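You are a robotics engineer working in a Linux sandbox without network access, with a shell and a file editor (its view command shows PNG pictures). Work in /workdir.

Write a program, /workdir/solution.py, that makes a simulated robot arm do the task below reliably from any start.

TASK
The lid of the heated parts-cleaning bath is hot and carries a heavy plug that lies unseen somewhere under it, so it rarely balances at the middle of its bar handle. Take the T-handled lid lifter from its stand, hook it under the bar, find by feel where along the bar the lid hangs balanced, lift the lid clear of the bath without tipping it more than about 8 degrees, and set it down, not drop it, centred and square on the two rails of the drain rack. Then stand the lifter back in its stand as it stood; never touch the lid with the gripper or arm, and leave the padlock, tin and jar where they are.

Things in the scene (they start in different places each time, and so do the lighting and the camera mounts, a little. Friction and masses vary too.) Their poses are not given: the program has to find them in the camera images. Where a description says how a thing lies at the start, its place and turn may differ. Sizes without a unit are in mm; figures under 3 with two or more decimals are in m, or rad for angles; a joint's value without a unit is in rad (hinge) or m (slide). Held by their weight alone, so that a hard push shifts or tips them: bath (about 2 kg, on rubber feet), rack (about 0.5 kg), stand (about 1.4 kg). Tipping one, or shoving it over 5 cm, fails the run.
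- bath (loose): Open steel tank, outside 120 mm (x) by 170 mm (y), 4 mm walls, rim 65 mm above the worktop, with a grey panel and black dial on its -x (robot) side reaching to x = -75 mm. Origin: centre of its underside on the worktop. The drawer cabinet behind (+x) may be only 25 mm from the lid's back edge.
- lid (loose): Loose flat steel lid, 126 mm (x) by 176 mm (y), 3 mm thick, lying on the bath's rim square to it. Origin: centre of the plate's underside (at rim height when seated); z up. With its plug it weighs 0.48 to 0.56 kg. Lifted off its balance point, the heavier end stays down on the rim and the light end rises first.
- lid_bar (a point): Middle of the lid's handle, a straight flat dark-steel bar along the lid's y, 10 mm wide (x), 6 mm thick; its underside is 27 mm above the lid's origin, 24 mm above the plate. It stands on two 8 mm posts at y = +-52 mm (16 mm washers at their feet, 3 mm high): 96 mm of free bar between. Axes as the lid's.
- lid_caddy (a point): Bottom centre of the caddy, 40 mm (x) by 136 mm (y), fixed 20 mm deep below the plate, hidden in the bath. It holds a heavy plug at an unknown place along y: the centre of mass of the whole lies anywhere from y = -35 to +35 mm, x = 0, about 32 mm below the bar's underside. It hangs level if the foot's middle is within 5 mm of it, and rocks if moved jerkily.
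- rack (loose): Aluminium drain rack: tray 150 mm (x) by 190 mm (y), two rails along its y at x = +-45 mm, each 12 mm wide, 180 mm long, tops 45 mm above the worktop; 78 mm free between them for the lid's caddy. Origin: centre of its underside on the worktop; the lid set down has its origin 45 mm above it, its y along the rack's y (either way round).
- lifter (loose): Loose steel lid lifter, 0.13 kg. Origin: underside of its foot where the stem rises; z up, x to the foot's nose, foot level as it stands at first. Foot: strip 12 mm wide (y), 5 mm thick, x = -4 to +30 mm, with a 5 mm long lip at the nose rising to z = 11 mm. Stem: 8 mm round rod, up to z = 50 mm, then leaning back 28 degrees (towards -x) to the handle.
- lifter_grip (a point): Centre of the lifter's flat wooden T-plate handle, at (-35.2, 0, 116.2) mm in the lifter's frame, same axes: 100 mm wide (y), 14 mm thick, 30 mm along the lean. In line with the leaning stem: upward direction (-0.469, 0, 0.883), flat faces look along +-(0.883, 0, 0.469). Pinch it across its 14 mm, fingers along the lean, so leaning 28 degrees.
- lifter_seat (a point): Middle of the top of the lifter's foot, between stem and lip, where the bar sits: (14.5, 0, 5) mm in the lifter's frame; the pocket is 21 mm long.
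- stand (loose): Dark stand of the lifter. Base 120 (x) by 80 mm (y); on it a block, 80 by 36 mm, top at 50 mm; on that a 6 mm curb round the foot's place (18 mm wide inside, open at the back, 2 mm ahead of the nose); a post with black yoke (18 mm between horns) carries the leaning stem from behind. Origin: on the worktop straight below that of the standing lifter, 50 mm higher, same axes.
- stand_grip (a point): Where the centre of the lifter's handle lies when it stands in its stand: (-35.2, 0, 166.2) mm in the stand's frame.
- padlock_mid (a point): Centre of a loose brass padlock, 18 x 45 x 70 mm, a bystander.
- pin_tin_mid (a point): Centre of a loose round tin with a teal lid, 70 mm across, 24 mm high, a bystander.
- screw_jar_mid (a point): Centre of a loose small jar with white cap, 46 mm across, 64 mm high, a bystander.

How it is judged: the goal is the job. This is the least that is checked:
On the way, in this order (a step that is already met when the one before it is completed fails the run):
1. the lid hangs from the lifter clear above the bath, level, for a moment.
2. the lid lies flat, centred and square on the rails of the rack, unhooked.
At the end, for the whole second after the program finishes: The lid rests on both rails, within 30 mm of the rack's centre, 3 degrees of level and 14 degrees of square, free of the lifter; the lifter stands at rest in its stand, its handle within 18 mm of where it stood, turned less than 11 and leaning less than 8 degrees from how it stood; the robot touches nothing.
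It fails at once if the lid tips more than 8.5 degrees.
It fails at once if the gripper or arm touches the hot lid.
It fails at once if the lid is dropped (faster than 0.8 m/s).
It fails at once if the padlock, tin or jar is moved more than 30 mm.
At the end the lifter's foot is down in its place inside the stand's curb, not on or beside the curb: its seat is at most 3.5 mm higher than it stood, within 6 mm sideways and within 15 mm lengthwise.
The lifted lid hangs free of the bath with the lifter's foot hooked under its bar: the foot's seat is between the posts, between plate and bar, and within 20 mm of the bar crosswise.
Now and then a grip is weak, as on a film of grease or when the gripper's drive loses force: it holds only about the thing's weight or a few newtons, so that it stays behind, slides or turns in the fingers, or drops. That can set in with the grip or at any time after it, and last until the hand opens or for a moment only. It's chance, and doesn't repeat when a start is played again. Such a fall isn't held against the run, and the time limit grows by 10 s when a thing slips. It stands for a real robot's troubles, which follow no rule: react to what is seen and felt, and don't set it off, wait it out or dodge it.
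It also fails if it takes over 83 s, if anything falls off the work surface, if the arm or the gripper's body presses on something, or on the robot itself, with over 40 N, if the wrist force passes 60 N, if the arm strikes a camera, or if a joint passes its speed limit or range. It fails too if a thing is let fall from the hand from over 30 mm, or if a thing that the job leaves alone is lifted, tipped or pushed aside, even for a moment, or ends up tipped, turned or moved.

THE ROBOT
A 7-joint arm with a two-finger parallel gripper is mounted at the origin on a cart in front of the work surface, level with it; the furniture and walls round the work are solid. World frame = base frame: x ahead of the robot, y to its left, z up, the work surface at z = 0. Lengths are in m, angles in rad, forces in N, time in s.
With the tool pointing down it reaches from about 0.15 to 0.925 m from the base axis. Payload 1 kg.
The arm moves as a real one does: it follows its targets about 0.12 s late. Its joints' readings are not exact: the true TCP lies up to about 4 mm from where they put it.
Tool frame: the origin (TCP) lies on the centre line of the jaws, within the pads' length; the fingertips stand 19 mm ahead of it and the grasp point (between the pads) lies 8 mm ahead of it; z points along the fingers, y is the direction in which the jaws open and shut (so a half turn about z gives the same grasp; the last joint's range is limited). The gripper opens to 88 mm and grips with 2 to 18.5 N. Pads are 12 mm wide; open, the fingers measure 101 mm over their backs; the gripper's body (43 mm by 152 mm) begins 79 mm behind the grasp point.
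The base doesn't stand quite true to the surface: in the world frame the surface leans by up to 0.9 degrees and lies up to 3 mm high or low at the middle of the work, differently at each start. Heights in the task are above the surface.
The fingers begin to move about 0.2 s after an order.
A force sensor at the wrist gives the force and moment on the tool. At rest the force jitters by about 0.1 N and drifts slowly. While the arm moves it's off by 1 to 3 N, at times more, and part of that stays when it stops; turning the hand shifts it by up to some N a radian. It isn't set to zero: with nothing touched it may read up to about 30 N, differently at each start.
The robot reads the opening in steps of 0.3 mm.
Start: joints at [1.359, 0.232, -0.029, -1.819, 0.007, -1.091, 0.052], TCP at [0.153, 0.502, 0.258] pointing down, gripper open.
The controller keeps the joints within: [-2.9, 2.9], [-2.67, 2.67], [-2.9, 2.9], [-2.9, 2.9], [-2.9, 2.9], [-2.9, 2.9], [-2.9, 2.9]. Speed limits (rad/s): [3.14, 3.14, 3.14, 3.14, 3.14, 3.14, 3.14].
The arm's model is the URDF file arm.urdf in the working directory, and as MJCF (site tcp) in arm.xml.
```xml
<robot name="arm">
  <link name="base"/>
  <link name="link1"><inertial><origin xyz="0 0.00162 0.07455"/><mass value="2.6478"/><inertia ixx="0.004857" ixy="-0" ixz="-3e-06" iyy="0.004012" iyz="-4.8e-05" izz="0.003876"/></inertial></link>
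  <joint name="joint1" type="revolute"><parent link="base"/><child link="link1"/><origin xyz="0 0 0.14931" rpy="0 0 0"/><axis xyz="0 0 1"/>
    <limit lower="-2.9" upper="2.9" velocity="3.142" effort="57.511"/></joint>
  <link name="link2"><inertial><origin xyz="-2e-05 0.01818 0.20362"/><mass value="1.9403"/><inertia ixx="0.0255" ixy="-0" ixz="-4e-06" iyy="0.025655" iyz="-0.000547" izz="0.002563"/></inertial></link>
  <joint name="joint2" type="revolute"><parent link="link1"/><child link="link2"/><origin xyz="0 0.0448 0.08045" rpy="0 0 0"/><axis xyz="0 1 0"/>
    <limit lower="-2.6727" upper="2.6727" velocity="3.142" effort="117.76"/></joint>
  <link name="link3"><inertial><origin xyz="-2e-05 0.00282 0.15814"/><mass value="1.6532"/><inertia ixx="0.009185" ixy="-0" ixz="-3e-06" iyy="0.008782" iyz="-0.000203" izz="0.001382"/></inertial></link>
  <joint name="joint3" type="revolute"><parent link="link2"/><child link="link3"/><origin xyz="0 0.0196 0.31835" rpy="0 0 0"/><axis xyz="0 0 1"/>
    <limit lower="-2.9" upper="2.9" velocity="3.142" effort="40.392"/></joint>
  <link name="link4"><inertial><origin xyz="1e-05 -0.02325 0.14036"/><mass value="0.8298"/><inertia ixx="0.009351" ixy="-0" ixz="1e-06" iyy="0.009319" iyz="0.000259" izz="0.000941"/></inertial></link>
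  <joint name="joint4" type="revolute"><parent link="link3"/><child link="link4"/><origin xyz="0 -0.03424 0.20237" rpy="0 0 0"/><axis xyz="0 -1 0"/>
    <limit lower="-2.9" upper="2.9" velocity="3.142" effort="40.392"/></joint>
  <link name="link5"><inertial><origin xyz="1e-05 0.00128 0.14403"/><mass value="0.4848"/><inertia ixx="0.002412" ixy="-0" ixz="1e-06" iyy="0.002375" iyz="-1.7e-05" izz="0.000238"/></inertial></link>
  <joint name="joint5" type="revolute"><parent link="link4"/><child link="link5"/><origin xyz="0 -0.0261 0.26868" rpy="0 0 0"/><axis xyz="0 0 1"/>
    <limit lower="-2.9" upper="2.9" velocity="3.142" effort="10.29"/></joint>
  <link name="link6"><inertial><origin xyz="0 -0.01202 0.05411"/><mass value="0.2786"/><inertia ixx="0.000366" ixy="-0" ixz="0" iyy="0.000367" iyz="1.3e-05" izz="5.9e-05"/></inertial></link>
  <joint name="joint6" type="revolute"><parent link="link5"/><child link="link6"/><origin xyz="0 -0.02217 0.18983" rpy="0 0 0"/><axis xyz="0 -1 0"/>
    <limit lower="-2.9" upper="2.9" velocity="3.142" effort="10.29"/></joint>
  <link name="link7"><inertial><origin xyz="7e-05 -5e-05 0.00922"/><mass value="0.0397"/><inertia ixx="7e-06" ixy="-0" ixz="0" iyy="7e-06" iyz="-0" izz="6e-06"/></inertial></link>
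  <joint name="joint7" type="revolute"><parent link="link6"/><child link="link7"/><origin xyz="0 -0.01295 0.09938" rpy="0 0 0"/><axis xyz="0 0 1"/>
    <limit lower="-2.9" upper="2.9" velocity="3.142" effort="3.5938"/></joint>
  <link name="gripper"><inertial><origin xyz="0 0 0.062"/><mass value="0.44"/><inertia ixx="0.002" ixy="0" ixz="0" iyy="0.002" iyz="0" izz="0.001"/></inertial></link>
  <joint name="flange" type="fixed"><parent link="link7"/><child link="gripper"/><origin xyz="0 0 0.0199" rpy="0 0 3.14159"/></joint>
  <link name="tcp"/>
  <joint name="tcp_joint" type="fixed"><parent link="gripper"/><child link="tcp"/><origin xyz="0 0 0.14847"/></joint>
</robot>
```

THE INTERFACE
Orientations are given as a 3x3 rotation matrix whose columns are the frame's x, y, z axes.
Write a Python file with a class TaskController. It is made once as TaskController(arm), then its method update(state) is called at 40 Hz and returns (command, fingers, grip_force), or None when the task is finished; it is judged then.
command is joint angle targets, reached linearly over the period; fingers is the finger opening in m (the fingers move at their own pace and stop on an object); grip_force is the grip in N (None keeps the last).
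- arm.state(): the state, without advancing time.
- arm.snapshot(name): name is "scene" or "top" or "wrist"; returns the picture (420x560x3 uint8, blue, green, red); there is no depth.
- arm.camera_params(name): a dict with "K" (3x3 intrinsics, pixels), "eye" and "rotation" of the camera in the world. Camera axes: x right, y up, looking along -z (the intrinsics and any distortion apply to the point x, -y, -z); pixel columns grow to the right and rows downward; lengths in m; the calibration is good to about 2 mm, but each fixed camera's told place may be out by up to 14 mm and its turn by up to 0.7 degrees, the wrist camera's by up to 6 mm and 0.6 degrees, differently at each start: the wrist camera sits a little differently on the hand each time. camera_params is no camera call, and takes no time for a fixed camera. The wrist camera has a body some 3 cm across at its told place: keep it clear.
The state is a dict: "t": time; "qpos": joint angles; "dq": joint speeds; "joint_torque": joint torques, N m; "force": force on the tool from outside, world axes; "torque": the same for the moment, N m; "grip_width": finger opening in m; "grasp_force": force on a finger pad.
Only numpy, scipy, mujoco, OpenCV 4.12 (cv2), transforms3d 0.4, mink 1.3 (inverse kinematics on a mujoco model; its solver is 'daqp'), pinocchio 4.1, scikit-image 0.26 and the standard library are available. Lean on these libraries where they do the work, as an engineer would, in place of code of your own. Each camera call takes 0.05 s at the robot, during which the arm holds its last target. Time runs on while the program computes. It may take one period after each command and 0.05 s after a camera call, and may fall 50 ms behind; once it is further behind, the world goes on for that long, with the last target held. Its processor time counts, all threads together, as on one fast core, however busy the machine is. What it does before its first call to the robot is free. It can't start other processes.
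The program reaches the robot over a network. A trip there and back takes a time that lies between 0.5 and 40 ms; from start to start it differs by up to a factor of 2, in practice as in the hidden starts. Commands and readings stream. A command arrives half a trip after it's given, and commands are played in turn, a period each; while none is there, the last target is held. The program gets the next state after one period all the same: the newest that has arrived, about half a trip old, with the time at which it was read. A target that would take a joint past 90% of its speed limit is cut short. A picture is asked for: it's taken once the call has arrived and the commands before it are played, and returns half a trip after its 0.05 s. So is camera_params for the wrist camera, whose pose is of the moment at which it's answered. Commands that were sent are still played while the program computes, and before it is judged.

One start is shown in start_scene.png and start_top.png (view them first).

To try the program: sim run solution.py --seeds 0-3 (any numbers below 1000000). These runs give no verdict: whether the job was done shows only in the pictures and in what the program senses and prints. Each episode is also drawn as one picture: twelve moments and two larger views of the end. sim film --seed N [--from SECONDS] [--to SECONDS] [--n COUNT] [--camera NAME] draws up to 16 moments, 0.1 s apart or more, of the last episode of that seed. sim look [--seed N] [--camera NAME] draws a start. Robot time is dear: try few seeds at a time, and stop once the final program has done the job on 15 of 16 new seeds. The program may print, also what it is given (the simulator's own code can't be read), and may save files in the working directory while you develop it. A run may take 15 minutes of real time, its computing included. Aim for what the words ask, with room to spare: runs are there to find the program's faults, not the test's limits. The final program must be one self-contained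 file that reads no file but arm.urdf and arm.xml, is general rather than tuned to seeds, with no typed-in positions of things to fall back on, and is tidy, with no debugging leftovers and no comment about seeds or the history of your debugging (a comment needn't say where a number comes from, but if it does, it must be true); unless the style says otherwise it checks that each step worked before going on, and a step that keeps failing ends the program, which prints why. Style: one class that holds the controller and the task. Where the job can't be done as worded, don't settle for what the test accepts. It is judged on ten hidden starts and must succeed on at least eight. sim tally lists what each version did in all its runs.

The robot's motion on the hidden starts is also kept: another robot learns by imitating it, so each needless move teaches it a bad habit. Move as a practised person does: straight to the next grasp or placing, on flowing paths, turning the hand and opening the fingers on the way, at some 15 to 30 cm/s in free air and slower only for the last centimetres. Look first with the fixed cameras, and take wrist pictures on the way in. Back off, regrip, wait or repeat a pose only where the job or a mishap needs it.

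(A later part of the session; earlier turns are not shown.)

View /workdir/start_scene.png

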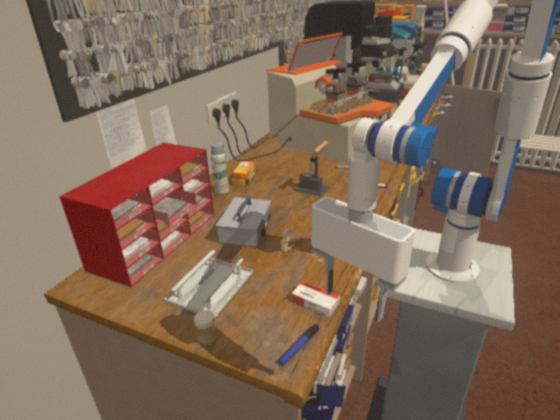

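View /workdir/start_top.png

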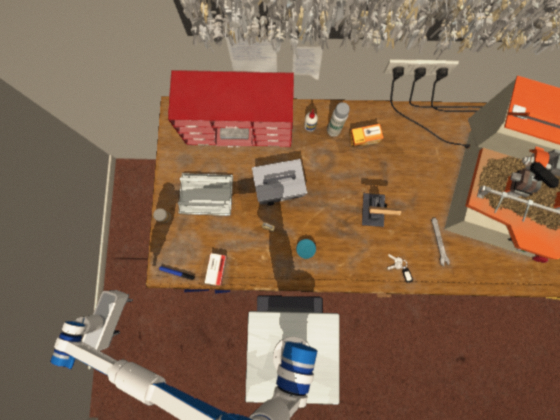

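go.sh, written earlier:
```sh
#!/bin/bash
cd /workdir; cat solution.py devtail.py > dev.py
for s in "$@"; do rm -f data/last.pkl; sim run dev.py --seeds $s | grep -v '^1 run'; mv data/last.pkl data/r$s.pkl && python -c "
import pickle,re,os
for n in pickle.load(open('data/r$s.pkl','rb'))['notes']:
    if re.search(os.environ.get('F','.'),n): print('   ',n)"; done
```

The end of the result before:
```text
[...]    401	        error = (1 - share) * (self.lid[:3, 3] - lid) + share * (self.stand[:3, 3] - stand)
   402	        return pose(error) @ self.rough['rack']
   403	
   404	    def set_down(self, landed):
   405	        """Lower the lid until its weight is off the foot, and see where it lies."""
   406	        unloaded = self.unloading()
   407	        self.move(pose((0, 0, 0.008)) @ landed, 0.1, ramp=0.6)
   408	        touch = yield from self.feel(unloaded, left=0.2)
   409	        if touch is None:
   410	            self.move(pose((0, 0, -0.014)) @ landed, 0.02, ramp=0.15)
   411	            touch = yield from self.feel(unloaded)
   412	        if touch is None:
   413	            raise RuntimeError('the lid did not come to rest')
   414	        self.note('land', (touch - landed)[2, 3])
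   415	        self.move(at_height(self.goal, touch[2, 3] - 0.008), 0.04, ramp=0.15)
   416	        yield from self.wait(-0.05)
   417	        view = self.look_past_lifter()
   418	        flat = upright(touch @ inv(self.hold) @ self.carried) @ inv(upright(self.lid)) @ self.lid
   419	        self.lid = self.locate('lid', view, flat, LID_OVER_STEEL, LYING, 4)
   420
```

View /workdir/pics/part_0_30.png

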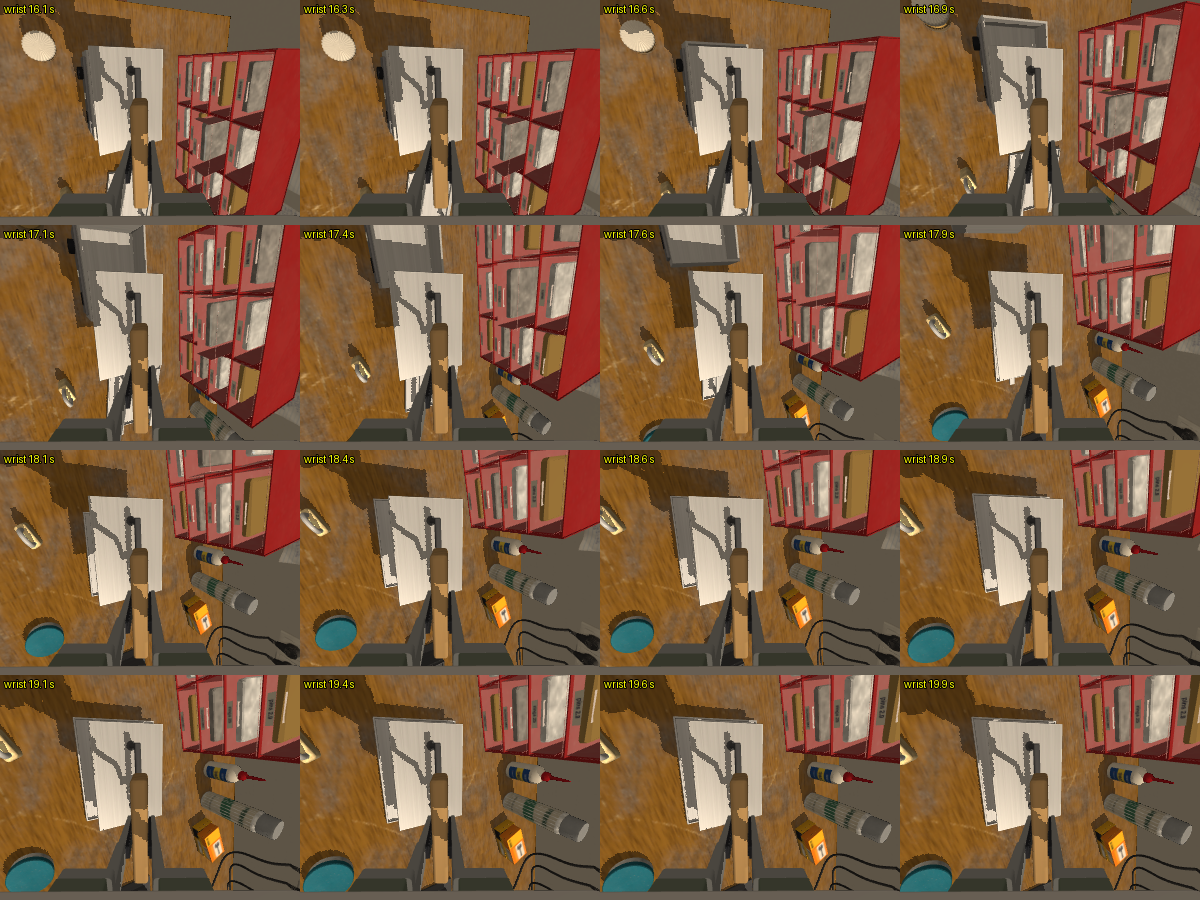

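```bash
cd /workdir && cat -n solution.py | sed -n 420,860p; cat go.sh; cat devtail.py; cat ed.py
```

```text
   420	
   421	    def unhook(self):
   422	        """Lower the foot's lip below the bar and draw it out."""
   423	        for drop in (HOOK_DROP, HOOK_DROP + 0.004):
   424	            seat = transform(inv(self.lid) @ self.goal @ inv(self.hold), SEAT)
   425	            self.note('unhook', seat)
   426	            self.move(self.seat_at(*seat[:2], -drop), 0.05, ramp=0.2)
   427	            yield from self.wait(0.1)
   428	            self.move(self.seat_at(-HOOK_BACK - 0.005, seat[1], -drop), 0.08, ramp=0.35)
   429	            yield from self.pause(0.2)
   430	            free = self.moment()
   431	            if (yield from self.feel(lambda: abs(self.moment() - free) > 0.25, left=0.2)) is None:
   432	                return
   433	            print('The foot catches on the lid.')
   434	            yield from self.pause(LAG)
   435	            self.lid = self.locate('lid', self.look_past_lifter(), self.lid, LID_OVER_STEEL, NEAR, 15)
   436	        raise RuntimeError('the foot does not come out from under the bar')
   437	
   438	    def return_to_stand(self):
   439	        self.move(self.seat_at(-HOOK_BACK - 0.015, self.along, 0.075), 0.2, ramp=0.45)
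   440	        yield from self.wait(0.5)
   441	        self.move(self.home @ pose((0.005, 0, 0.1)) @ self.hold, 0.28, ramp=0.8, bow=(0, 0, 0.02))
   442	        yield from self.wait(0.35)
   443	        self.see_foot(self.look_past_lifter())
   444	
   445	    def stand_lifter(self):
   446	        """Lower the foot into the curb, feeling for its place if it lands on it, and let go."""
   447	        heights = {}
   448	        if offset(self.home, self.goal @ inv(self.hold))[2] > CURB_HEIGHT / 2:
   449	            for spot in CURB_SEARCH:
   450	                heights[spot] = yield from self.lower_foot(spot)
   451	                if heights[spot] < max(CURB_HEIGHT / 2, max(heights.values()) - 0.6 * CURB_HEIGHT):
   452	                    break
   453	            else:
   454	                yield from self.lower_foot(min(heights, key=heights.get))
   455	        self.holding, self.fingers = False, AJAR
   456	        for _ in self.pause(1.0):
   457	            yield
   458	            if self.state['grip_width'] > 2 * HANDLE_THICKNESS:
   459	                self.lifter = self.home
   460	                return
   461	        raise RuntimeError('the fingers do not open')
   462	
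   463	    def lower_foot(self, spot):
   464	        """Touch down at this offset from the foot's place; return the height of the touch."""
   465	        place = self.home @ pose((*spot, 0))
   466	        over = place @ OVER_CURB @ self.hold
   467	        self.move(over, 0.15, ramp=0.25 + 3.5 * norm((over - self.goal)[:3, 3]))
   468	        yield from self.wait(0.1)
   469	        self.move(place @ pose((0.0005, 0, -0.006)) @ self.hold, 0.015, ramp=0.15)
   470	        yield from self.pause(0.15)
   471	        tare = np.median(list(self.forces)[-8:], axis=0)
   472	        along_stem = (self.home @ HANDLE)[:3, 2]    # the yoke pushes across this, the floor along it
   473	        touch = yield from self.feel(lambda: (self.state['force'] - tare) @ along_stem > 1.5)
   474	        if touch is None:
   475	            return -0.006
   476	        self.move(at_height(self.goal, touch[2, 3]), 0.03, ramp=0.08)
   477	        self.note('stood', offset(self.home, touch @ inv(self.hold)))
   478	        return offset(self.home, touch @ inv(self.hold))[2]
   479	
   480	    def withdraw(self):
   481	        """Draw the open hand back from the handle. True if the lifter stands as it stood."""
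   482	        self.move(self.home @ HOLD @ pose((0, 0, -0.07)), 0.15, ramp=0.45)
   483	        yield from self.wait(-0.05)
   484	        view = self.picture()
   485	        stand = self.locate('stand', view, self.stand, STAND + HIDDEN_HANDLE, NEAR, 12)
   486	        expected = pose((stand - self.stand)[:3, 3]) @ self.home @ HANDLE
   487	        handle, quality = self.fit(view, expected, BARE_HANDLE, NEAR, self.blockers(view), 10)
   488	        self.note('end', offset(expected, handle), quality)
   489	        miss = (handle - expected)[:3, 3]
   490	        if quality > 0.7 and norm(miss[:2]) < 0.009 and miss[2] < 0.004:
   491	            return True
   492	        print('The lifter does not stand as it stood.')
   493	        self.lifter = self.locate('lifter', view, expected, BARE_HANDLE, ASKEW, 30) @ inv(HANDLE)
   494	        return False
   495	
   496	    # ------------------------------------------------------- the lifter in the hand
   497	
   498	    def seat_at(self, x, y, z):
   499	        """The tool pose that puts the seat at (x, y, z) from the middle of the bar's underside."""
   500	        return self.lid @ pose(np.array([x, y, BAR_HEIGHT + z]) - SEAT) @ self.hold
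   501	
   502	    def gripping(self):
   503	        return self.state['grasp_force'] > 0.7 * GRIP_FORCE
   504	
   505	    def moment(self):
   506	        """The moment about the lifter's y. It shows the lid's weight even while the arm moves."""
   507	        return self.state['torque'] @ self.tool()[:3, 0]
   508	
   509	    def unloading(self):
   510	        """A test for whether the lid's weight has come off the foot since now."""
   511	        loaded = self.moment()
   512	        return lambda: loaded - self.moment() > 0.35
   513	
   514	    def grip_is_sound(self):
   515	        slip = offset(HOLD, self.hold)
   516	        sound = self.gripping() and norm(slip[:3]) < 0.006 and norm(slip[3:]) < np.radians(3)
   517	        if not sound:
   518	            print('The grip has given.')
   519	        return sound
   520	
   521	    def look_past_lifter(self):
   522	        """A wrist picture, which also shows whether the handle has slid or turned in the hand."""
   523	        picture = self.picture()
   524	        view, hand = picture._replace(camera=self.mount), self.hand(np.eye(4))
   525	        slides = np.arange(-0.001, 0.0201, 0.001)
   526	        scores = np.array([self.handle_match(view, self.handle @ pose((0, 0, -slide)), hand)
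   527	                           for slide in slides])
   528	        moved = scores.max() > scores[abs(slides) < 0.0015].max() + 0.15
   529	        slip = pose((0, 0, -slides[scores.argmax()] * moved))
   530	        seen = self.fit(view, self.handle @ slip, BARE_HANDLE, PINCHED, hand, 4)[0]
   531	        change = offset(self.handle, seen)
   532	        self.note('hold', change, slides[scores.argmax()], scores.max())
   533	        if abs(change[3]) > np.radians(2):
   534	            slip = pose((0, *change[1:3]), (change[3], 0, 0))
   535	        self.handle = self.handle @ slip
   536	        self.shift_in_hand(slip)
   537	        if norm(slip - np.eye(4)) > 0: self.note('SLIP', offset(np.eye(4), slip))
   538	        return picture
   539	
   540	    def see_foot(self, view):
   541	        """Correct the foot's sideways place from its heel and nose, which show beside the handle."""
   542	        steel = np.clip(view.image.min(2) - 190, 0, 30)
   543	        aside = np.arange(-36, 37) * 0.0005
   544	        strips = [[(x, y, z) for y in aside] for x, z in FOOT_ENDS]
   545	        pixels = project(self.intrinsics, transform(inv(self.hold @ self.mount), strips))
   546	        profile = cv2.remap(steel, np.float32(pixels), None, cv2.INTER_LINEAR).sum(0)
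   547	        match = np.convolve(profile, np.r_[[-1.5] * 4, [0.5] * 25, [-1.5] * 4] / 12, 'valid')
   548	        shifts = aside[16:-16]
   549	        shift = shifts[(match * (1 - 40 * abs(shifts))).argmax()]
   550	        self.note('foot', shift, match.max())
   551	        if match.max() > 8 and abs(shift) > 0.001 and self.gripping():
   552	            self.shift_in_hand(pose(turn=(shift / norm(HANDLE[:3, 3] - SEAT), 0, 0)))
   553	
   554	    def shift_in_hand(self, slip):
   555	        """Take note that the lifter has moved by this much, in its handle's frame."""
   556	        self.hold = HANDLE @ inv(slip) @ inv(HANDLE) @ self.hold
   557	
   558	    def handle_match(self, view, handle, hand):
   559	        """How well the handle's two ends and its sides lie on edges at this pose."""
   560	        points, normals, strength = self.edge_profiles(view, handle, BARE_HANDLE, hand, 1)
   561	        support = np.sqrt(np.minimum(strength[:, 1:-1].max(1) / 50, 1))
   562	        end, near = abs(normals[:, 1]) > 0.8, points[:, 1] > 0
   563	        return sum(weight * support[part].mean()
   564	                   for weight, part in ((1, end & near), (1, end & ~near), (2, ~end)) if part.any())
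   565	
   566	    def see_lid(self, expected, spread, reach):
   567	        return self.locate('lid', self.look_past_lifter(), expected, LID, spread, reach)
   568	
   569	    # -------------------------------------------------------------------- motion
   570	
   571	    def tool(self, joints=None):
   572	        """The tool's pose at these joint angles, by default the latest measured ones."""
   573	        self.data.qpos[:] = self.state['qpos'] if joints is None else joints
   574	        mujoco.mj_kinematics(self.model, self.data)
   575	        frame = pose(self.data.site('tcp').xpos)
   576	        frame[:3, :3] = self.data.site('tcp').xmat.reshape(3, 3)
   577	        return frame
   578	
   579	    def move(self, goal, speed, ramp, bow=(0, 0, 0)):
   580	        """Start a move from the last goal to this one. Moves under way add up and so blend."""
   581	        shift = goal[:3, 3] - self.goal[:3, 3]
   582	        turn = cv2.Rodrigues(goal[:3, :3] @ self.goal[:3, :3].T)[0].ravel()
   583	        length = max(np.hypot(norm(shift), 2.3 * norm(bow)), 0.3 * norm(turn))
   584	        duration = max(length / speed, ramp) + ramp
   585	        self.moves.append(Move(self.clock, duration, ramp, shift, turn, np.array(bow)))
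   586	        self.goal = goal.copy()
   587	
   588	    def arc(self, goal):
   589	        """The bow that makes a move to this goal swing round the base, not cut past it."""
   590	        ends = np.array([self.goal[:2, 3], goal[:2, 3]])
   591	        middle = ends.mean(0)
   592	        return np.r_[middle * (norm(ends, axis=1).mean() / norm(middle) - 1) * 0.7, 0]
   593	
   594	    def target(self):
   595	        """The pose commanded now: the goal less what is left of each move."""
   596	        frame = self.goal.copy()
   597	        for move in reversed(self.moves):
   598	            elapsed = self.clock - move.start
   599	            nearer = min(elapsed, move.duration - elapsed)
   600	            phase = min(nearer / move.ramp, 1) * np.pi
   601	            covered = (phase - np.sin(phase)) * move.ramp / (2 * np.pi) + max(nearer - move.ramp, 0)
   602	            covered /= move.duration - move.ramp
   603	            left = 1 - covered if nearer == elapsed else covered
   604	            frame[:3, 3] += 4 * left * (1 - left) * move.bow - left * move.shift
   605	            frame[:3, :3] = cv2.Rodrigues(-left * move.turn)[0] @ frame[:3, :3]
   606	        return frame
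   607	
   608	    def next_command(self):
   609	        self.clock += PERIOD
   610	        self.moves = [move for move in self.moves if self.clock < move.start + move.duration]
   611	        target = self.target()
   612	        self.reach_task.set_target(mink.SE3.from_matrix(target))
   613	        # The elbow stays upright, and swings only to keep the last joint off its limit.
   614	        wrist = transform(target, (0, 0, -WRIST_LENGTH))
   615	        twist = np.arctan2(target[1, 0], target[0, 0]) - np.arctan2(wrist[1], wrist[0])
   616	        self.posture_task.set_target(np.array([0, 0, 0.2 * np.logaddexp(0, 8 * (twist - 2.3)), 0, 0, 0, 0]))
   617	        for _ in range(2):
   618	            velocity = mink.solve_ik(self.joints, [self.reach_task, self.posture_task], PERIOD,
   619	                                     'daqp', damping=1e-7, limits=self.limits)
   620	            self.joints.integrate_inplace(velocity, PERIOD)
   621	        return self.joints.q.copy()
   622	
   623	    def pause(self, seconds):
   624	        for _ in range(round(seconds / PERIOD)):
   625	            yield
   626	
   627	    def wait(self, left):
   628	        """Wait until the moves under way have this long to go (negative: are this long over)."""
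   629	        end = max((move.start + move.duration for move in self.moves), default=self.clock)
   630	        yield from self.pause(end - left - self.clock)
   631	
   632	    def weigh(self):
   633	        yield from self.pause(0.25)
   634	        return np.mean(list(self.forces)[-10:], axis=0)
   635	
   636	    def halt(self):
   637	        self.goal, self.moves = self.target(), []
   638	
   639	    def feel(self, felt, left=-LAG):
   640	        """Like `wait`, but stop on feeling something; return the tool's pose then, or None."""
   641	        first = None
   642	        for _ in self.wait(left):
   643	            yield
   644	            if not felt():
   645	                first = None
   646	            elif first is None:
   647	                first = self.tool()
   648	            else:
   649	                self.halt()
   650	                return first
   651	        return None
   652	
   653	    # -------------------------------------------------------------------- vision
   654	
   655	    @staticmethod
   656	    def view_from(image, params):
   657	        camera = pose(params['eye'])
   658	        camera[:3, :3] = params['rotation'] * (1, -1, -1)
   659	        return View(cv2.GaussianBlur(np.float32(image), (0, 0), 0.7), params['K'], camera)
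   660	
   661	    def calibrate(self, view):
   662	        """Find the wrist camera's true pose on the hand from the open finger pads."""
   663	        told = inv(self.tool()) @ view.camera
   664	        pads = [pad._replace(frame=inv(told) @ pad.frame) for pad in OPEN_PADS]
   665	        fits = [self.fit(view._replace(camera=np.eye(4)), pose((0, 0, depth)), pads,
   666	                         (0.004,) * 3 + (0.006,) * 3, reach=24) for depth in (-0.004, 0, 0.004)]
   667	        error, quality = max(fits, key=lambda fit: fit[1])
   668	        if quality < 0.6:
   669	            raise RuntimeError('the wrist camera does not show the finger pads')
   670	        self.mount, self.intrinsics = told @ inv(error), view.intrinsics
   671	        self.note('calib', offset(np.eye(4), error), quality)
   672	
   673	    def picture(self):
   674	        """A wrist picture, with the camera's pose at the moment it was taken."""
   675	        before = self.arm.state()
   676	        image = self.arm.snapshot('wrist')
   677	        after = self.state = self.arm.state()
   678	        share = min(EXPOSURE / max(after['t'] - before['t'], 1e-6), 1)
   679	        joints = after['qpos'] + share * (before['qpos'] - after['qpos'])
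   680	        return View(cv2.GaussianBlur(np.float32(image), (0, 0), 0.7), self.intrinsics,
   681	                    self.tool(joints) @ self.mount)
   682	
   683	    def hand(self, tool):
   684	        """Boxes round the gripper's body and fingers."""
   685	        boxes = [Box(tool @ pose((0, 0, -0.11)), (0.021, 0.076, 0.03))]
   686	        gap = self.state['grip_width'] / 2
   687	        for side in (-1, 1):
   688	            boxes += [Box(tool @ pose((0, side * (gap + 0.004), -0.005)), (0.006, 0.004, 0.024)),
   689	                      Box(tool @ pose((0, side * (gap + 0.012), -0.045)), (0.009, 0.012, 0.028))]
   690	        return boxes
   691	
   692	    def blockers(self, view):
   693	        """What hides or spoils outlines in this wrist picture."""
   694	        tool = view.camera @ inv(self.mount)
   695	        held = [box._replace(frame=tool @ inv(self.hold) @ box.frame) for box in LIFTER]
   696	        return self.hand(tool) + (held + self.rim if self.holding else [])
   697	
   698	    def locate(self, name, view, prior, boxes, spread, reach):
   699	        """The pose of a thing that has to be in this wrist picture."""
   700	        found, quality = self.fit(view, prior, boxes, spread, self.blockers(view), reach)
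   701	        self.note(name, offset(prior, found), quality)
   702	        if quality < 0.5:
   703	            raise RuntimeError(f'the wrist camera does not show the {name} where it should be')
   704	        return found
   705	
   706	    @staticmethod
   707	    def colour_features(image):
   708	        """How grey, pale, dark and light each pixel is, against the wooden worktop."""
   709	        blue, green, red = cv2.split(image + 1)
   710	        warmth = (red - blue) / red
   711	        wood = (red > green) & (green > 1.25 * blue) & (red < 1.9 * green)
   712	        plain = np.clip((0.8 - warmth / np.median(warmth[wood])) / 0.3, 0, 1)
   713	        grey = plain * np.clip((1.6 - green / red) / 0.3, 0, 1) * (red < 1.5 * green)
   714	        light = red / np.median(red[wood])
   715	        return {'wood': (1 - plain) * wood, 'grey': grey, 'light': np.clip(light, 0, 1.5),
   716	                'pale': grey * np.clip((light - 0.6) / 0.3, 0, 1),
   717	                'dark': np.clip((0.9 - light) / 0.3, 0, 1) * (green < 1.5 * red)}
   718	
   719	    @staticmethod
   720	    def search(view, features, name, taken=None):
   721	        """Match a thing's patches all over the worktop; return its pose on the worktop."""
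   722	        to_pixels = view.intrinsics @ inv(view.camera)[:3]
   723	        plans = []
   724	        for feature, height, *_ in PATCHES[name]:
   725	            cells = np.array([[0, PLAN_CELL, PLAN_CORNER[0]], [PLAN_CELL, 0, PLAN_CORNER[1]],
   726	                              [0, 0, height], [0, 0, 1]])
   727	            plans.append(cv2.warpPerspective(features[feature], to_pixels @ cells, PLAN_SIZE[::-1],
   728	                                             flags=cv2.INTER_LINEAR | cv2.WARP_INVERSE_MAP))
   729	        x, y = np.mgrid[-35:36, -35:36] * PLAN_CELL
   730	        headings = np.radians(np.arange(-48, 49, 6))
   731	        scores = np.ones((len(headings), *PLAN_SIZE), np.float32)
   732	        for score, heading in zip(scores, headings):
   733	            ahead = np.cos(heading) * x + np.sin(heading) * y
   734	            aside = np.cos(heading) * y - np.sin(heading) * x
   735	            for plan, (_, _, centre, inner, outer, weight) in zip(plans, PATCHES[name]):
   736	                patch, both = (np.clip((half[0] - abs(ahead - centre)) / PLAN_CELL + 0.5, 0, 1)
   737	                               * np.clip((half[1] - abs(aside)) / PLAN_CELL + 0.5, 0, 1)
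   738	                               for half in (inner, outer))
   739	                kernel = weight * (patch / patch.sum() - (both - patch) / (both - patch).sum())
   740	                score *= np.maximum(cv2.filter2D(plan, -1, np.float32(kernel)) + 0.05, 0)
   741	        places = PLAN_CORNER + np.moveaxis(np.indices(PLAN_SIZE), 0, -1) * PLAN_CELL
   742	        scores[:, (abs(places - WORK_MIDDLE) > WORK_HALF).any(-1)] = 0
   743	        if taken is not None:
   744	            scores[:, norm(places - taken[:2, 3], axis=-1) < 0.12] = 0
   745	        heading, row, column = np.unravel_index(scores.argmax(), scores.shape)
   746	        if scores.max() ** (1 / len(plans)) < 0.25:
   747	            raise RuntimeError(f'the top camera does not show the {name}')
   748	        return pose((*places[row, column], 0), (0, 0, headings[heading]))
   749	
   750	    @staticmethod
   751	    def outline(box, to_camera, intrinsics):
   752	        """Points along a box's silhouette, and their outward normals in the picture."""
   753	        frame = to_camera @ box.frame
   754	        eye, half = inv(frame)[:3, 3], np.array(box.half) - box.rounding
   755	        points, normals = [np.zeros((0, 3))], [np.zeros((0, 2))]
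   756	        for axis, a, b in itertools.product(range(3), (-1, 1), (-1, 1)):
   757	            i, j = (axis + 1) % 3, (axis + 2) % 3
   758	            if (a * eye[i] > half[i]) == (b * eye[j] > half[j]):
   759	                continue
   760	            ends = np.zeros((2, 3))
   761	            ends[:, i], ends[:, j], ends[:, axis] = a * half[i], b * half[j], (-half[axis], half[axis])
   762	            first, last = project(intrinsics, transform(frame, ends))
   763	            length = norm(last - first)
   764	            if length < 4:
   765	                continue
   766	            normal = (last - first)[::-1] * (1, -1) / length
   767	            normal *= np.sign(normal @ (first - project(intrinsics, frame[:3, 3])))
   768	            shares = np.linspace(1.5 / length, 1 - 1.5 / length, int(np.clip(length / 3, 8, 40)))
   769	            points.append(transform(box.frame, ends[0] + shares[:, None] * (ends[1] - ends[0])))
   770	            normals.append(np.tile(normal, (len(shares), 1)))
   771	        return np.vstack(points), np.vstack(normals)
   772	
   773	    @staticmethod
   774	    def hidden(box, to_camera, points):
   775	        """Which of these points (camera frame) lie in or behind the box."""
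   776	        to_box = inv(to_camera @ box.frame)
   777	        eye, half = to_box[:3, 3], np.array(box.half) + (1e-4 if box.tint == BACKDROP else 0.0015)
   778	        rays = transform(to_box, points) - eye + 1e-12
   779	        crossings = np.array([(-half - eye) / rays, (half - eye) / rays])
   780	        enter, leave = crossings.min(0).max(1), crossings.max(0).min(1)
   781	        return (enter < leave) & (enter < 1) & (leave > 0)
   782	
   783	    def edge_profiles(self, view, frame, boxes, blockers, reach):
   784	        """Visible outline points, their normals, and the edge strength along each normal."""
   785	        from_world = inv(view.camera)
   786	        to_camera = from_world @ frame
   787	        steps = np.arange(-reach - 1, reach + 1.1, 0.5)
   788	        found = [(np.zeros((0, 3)), np.zeros((0, 2)), np.zeros((0, len(steps) - 4)))]
   789	        for box in (box for box in boxes if box.tint is not None):
   790	            points, normals = self.outline(box, to_camera, view.intrinsics)
   791	            seen = transform(to_camera, points)
   792	            slant = np.hypot(1, (seen[:, :2] * normals).sum(1) / seen[:, 2])
   793	            bulge = box.rounding * view.intrinsics[0, 0] / seen[:, 2] * slant
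   794	            pixels = project(view.intrinsics, seen) + normals * bulge[:, None]
   795	            visible = ((pixels > 3) & (pixels < np.array(view.image.shape[1::-1]) - 4)).all(1)
   796	            for other in boxes:
   797	                if other is not box:
   798	                    visible &= ~self.hidden(other, to_camera, seen)
   799	            for other in blockers:
   800	                visible &= ~self.hidden(other, from_world, seen * (2 if other.tint == BACKDROP else 1))
   801	            if not visible.any():
   802	                continue
   803	            lines = np.float32(pixels[visible, None] + normals[visible, None] * steps[:, None])
   804	            colours = cv2.remap(view.image, lines, None, cv2.INTER_LINEAR,
   805	                                borderMode=cv2.BORDER_REPLICATE)
   806	            if box.tint == ANY_HUE:
   807	                colours = 900 * colours / (colours.sum(2, keepdims=True) + 30)
   808	            fall = colours[:, :-4] - colours[:, 4:]
   809	            strength = (0.6 * norm(fall, axis=2) if box.tint in (ANY_COLOUR, ANY_HUE)
   810	                        else np.maximum(fall @ np.float32(box.tint), 0))
   811	            found.append((points[visible], normals[visible], strength))
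   812	        return [np.concatenate(column) for column in zip(*found)]
   813	
   814	    def fit(self, view, prior, boxes, spread, blockers=(), reach=10):
   815	        """Fit the boxes' outlines to edges up to `reach` pixels from where the prior puts them.
   816	
   817	        `spread` is the prior's uncertainty along and about its own axes.
   818	        Returns the pose and the share of the visible outline that lies on an edge.
   819	        """
   820	        frame, from_world, stiffness = prior, inv(view.camera), np.array(spread) ** -2.0
   821	        for stage, (span, scale) in enumerate(((reach, 2), (min(reach, 5), 1), (3, 0.6), (2, 0.5))):
   822	            points, normals, strength = self.edge_profiles(view, frame, boxes, blockers, span)
   823	            if len(points) < 20:
   824	                return prior, 0.0
   825	            steps, rows = np.arange(-span, span + 0.1, 0.5), np.arange(len(points))
   826	            expected, width = np.zeros(len(points)), 0.7 * span
   827	            if stage == 0:
   828	                # All points first vote on one shift of the whole outline.
   829	                shifts = np.mgrid[-span:span + 1:2, -span:span + 1:2].reshape(2, -1)
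   830	                across = normals @ shifts[:, norm(shifts, axis=0) <= span]
   831	                votes = maximum_filter1d(np.sqrt(strength), 7, axis=1)
   832	                votes = votes[rows[:, None], np.rint(2 * (across + span)).astype(int)]
   833	                expected, width = across[:, votes.sum(0).argmax()], 3.0
   834	            peaks = (strength == maximum_filter1d(strength, 3, axis=1)) & (strength > 8)
   835	            peaks[:, [0, -1]] = False
   836	            score = peaks * strength * np.exp(-0.5 * ((steps - expected[:, None]) / width) ** 2)
   837	            best = np.clip(score.argmax(1), 1, len(steps) - 2)
   838	            before, peak, after = (strength[rows, best + i] for i in (-1, 0, 1))
   839	            edge = steps[best] + 0.25 * np.clip(
   840	                (before - after) / np.minimum(before - 2 * peak + after, -1e-6), -1, 1)
   841	            trust = (score[rows, best] > 0.5) * np.minimum(peak / 25, 1)
   842	            wanted = edge + (project(view.intrinsics, transform(from_world @ frame, points))
   843	                             * normals).sum(1)
   844	            for iteration in range(4):
   845	                to_camera = from_world @ frame
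   846	                seen = transform(to_camera, points)
   847	                miss = wanted - (project(view.intrinsics, seen) * normals).sum(1)
   848	                slope = np.c_[normals, -(normals * seen[:, :2]).sum(1) / seen[:, 2]]
   849	                slope = slope * view.intrinsics[0, 0] / seen[:, 2:] @ to_camera[:3, :3]
   850	                jacobian = np.c_[slope, np.cross(points, slope)]
   851	                weight = trust / (1 + ((miss if iteration else miss - expected) / scale) ** 2)
   852	                step = np.linalg.solve(jacobian.T * weight @ jacobian + np.diag(stiffness),
   853	                                       jacobian.T @ (weight * miss) - stiffness * offset(prior, frame))
   854	                frame = frame @ pose(step[:3], step[3:])
   855	        return frame, float(np.mean((trust > 0) & (abs(miss) < 1)))
#!/bin/bash
cd /workdir; (cat solution.py; echo "FAULT=${FAULT:-None}"; cat devtail.py) > dev.py
for s in "$@"; do rm -f data/last.pkl; sim run dev.py --seeds $s | grep -v '^1 run'; mv data/last.pkl data/r$s.pkl && python -c "
import pickle,re,os
for n in pickle.load(open('data/r$s.pkl','rb'))['notes']:
    if re.search(os.environ.get('F','.'),n): print('   ',n)"; done

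import pickle,time
_Base=TaskController
class _Arm:
    def __init__(s,a,log): s.a=a;s.log=log
    def state(s): return s.a.state()
    def camera_params(s,n):
        p=s.a.camera_params(n);s.log['params'].append((n,p));return p
    def snapshot(s,n):
        im=s.a.snapshot(n);s.log['pics'].append((n,s.a.state()['t'],im));return im
class TaskController(_Base):
    def __init__(s,arm):
        s.log=dict(params=[],pics=[],st=[],fits=[],notes=[]);super().__init__(_Arm(arm,s.log))
    def note(s,*w):
        def f(x):
            if isinstance(x,np.ndarray):
                if x.shape==(4,4): x=offset(np.eye(4),x)
                if x.shape==(6,): x=x*([1e3]*3+[57.3]*3)
                elif abs(x).max()<.2: x=x*1e3
                return '['+' '.join('%.1f'%v if x.size==6 else '%.2f'%v for v in x)+']'
            return '%.4g'%x if isinstance(x,(float,np.floating)) else str(x)
        s.log['notes'].append('%.1f '%s.state['t']+' '.join(map(f,w)))
    def fit(s,view,prior,boxes,spread,blockers=(),reach=10):
        r=super().fit(view,prior,boxes,spread,blockers,reach)
        s.log['fits'].append((len(s.log['pics'])-1,view.intrinsics,view.camera,prior,[tuple(b) for b in boxes],spread,[tuple(b) for b in blockers],reach,r));return r
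    def update(s,st):
        try: r=super().update(st)
        except Exception:
            import traceback;traceback.print_exc();s.log['notes'].append(traceback.format_exc());r=None
        if r is not None and FAULT:
            name,delay,dur,kind=FAULT
            g=s.script;names=[]
            while g is not None and hasattr(g,'gi_code'): names.append(g.gi_code.co_name);g=g.gi_yieldfrom
            if name in names and not hasattr(s,'t0'): s.t0=s.clock+delay
            if hasattr(s,'t0') and s.t0<=s.clock<s.t0+dur and not hasattr(s,'over'):
                if r[1]>0 and hasattr(s,'began'): s.over=1
                elif r[1]==0:
                    s.began=1;r=(r[0],r[1],2.0) if kind=='weak' else (r[0],kind,r[2])
        if r is None: s.log['top_end']=s.arm.a.snapshot('top')
        if r is None or (len(s.log['st'])%400==399 and False):
            s.log['mount']=getattr(s,'mount',None)
            pickle.dump(s.log,open('data/last.pkl','wb'))
        else: s.log['st'].append((st,r[0],r[1]))
        return r
s=open('solution.py').read()
def rep(a,b):
    global s
    assert s.count(a)==1,(s.count(a),a)
    s=s.replace(a,b)
def between(a,b,new):
    global s
    i=s.index(a);j=s.index(b,i);s=s[:i]+new+s[j:]
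def save(): open('solution.py','w').write(s)
```

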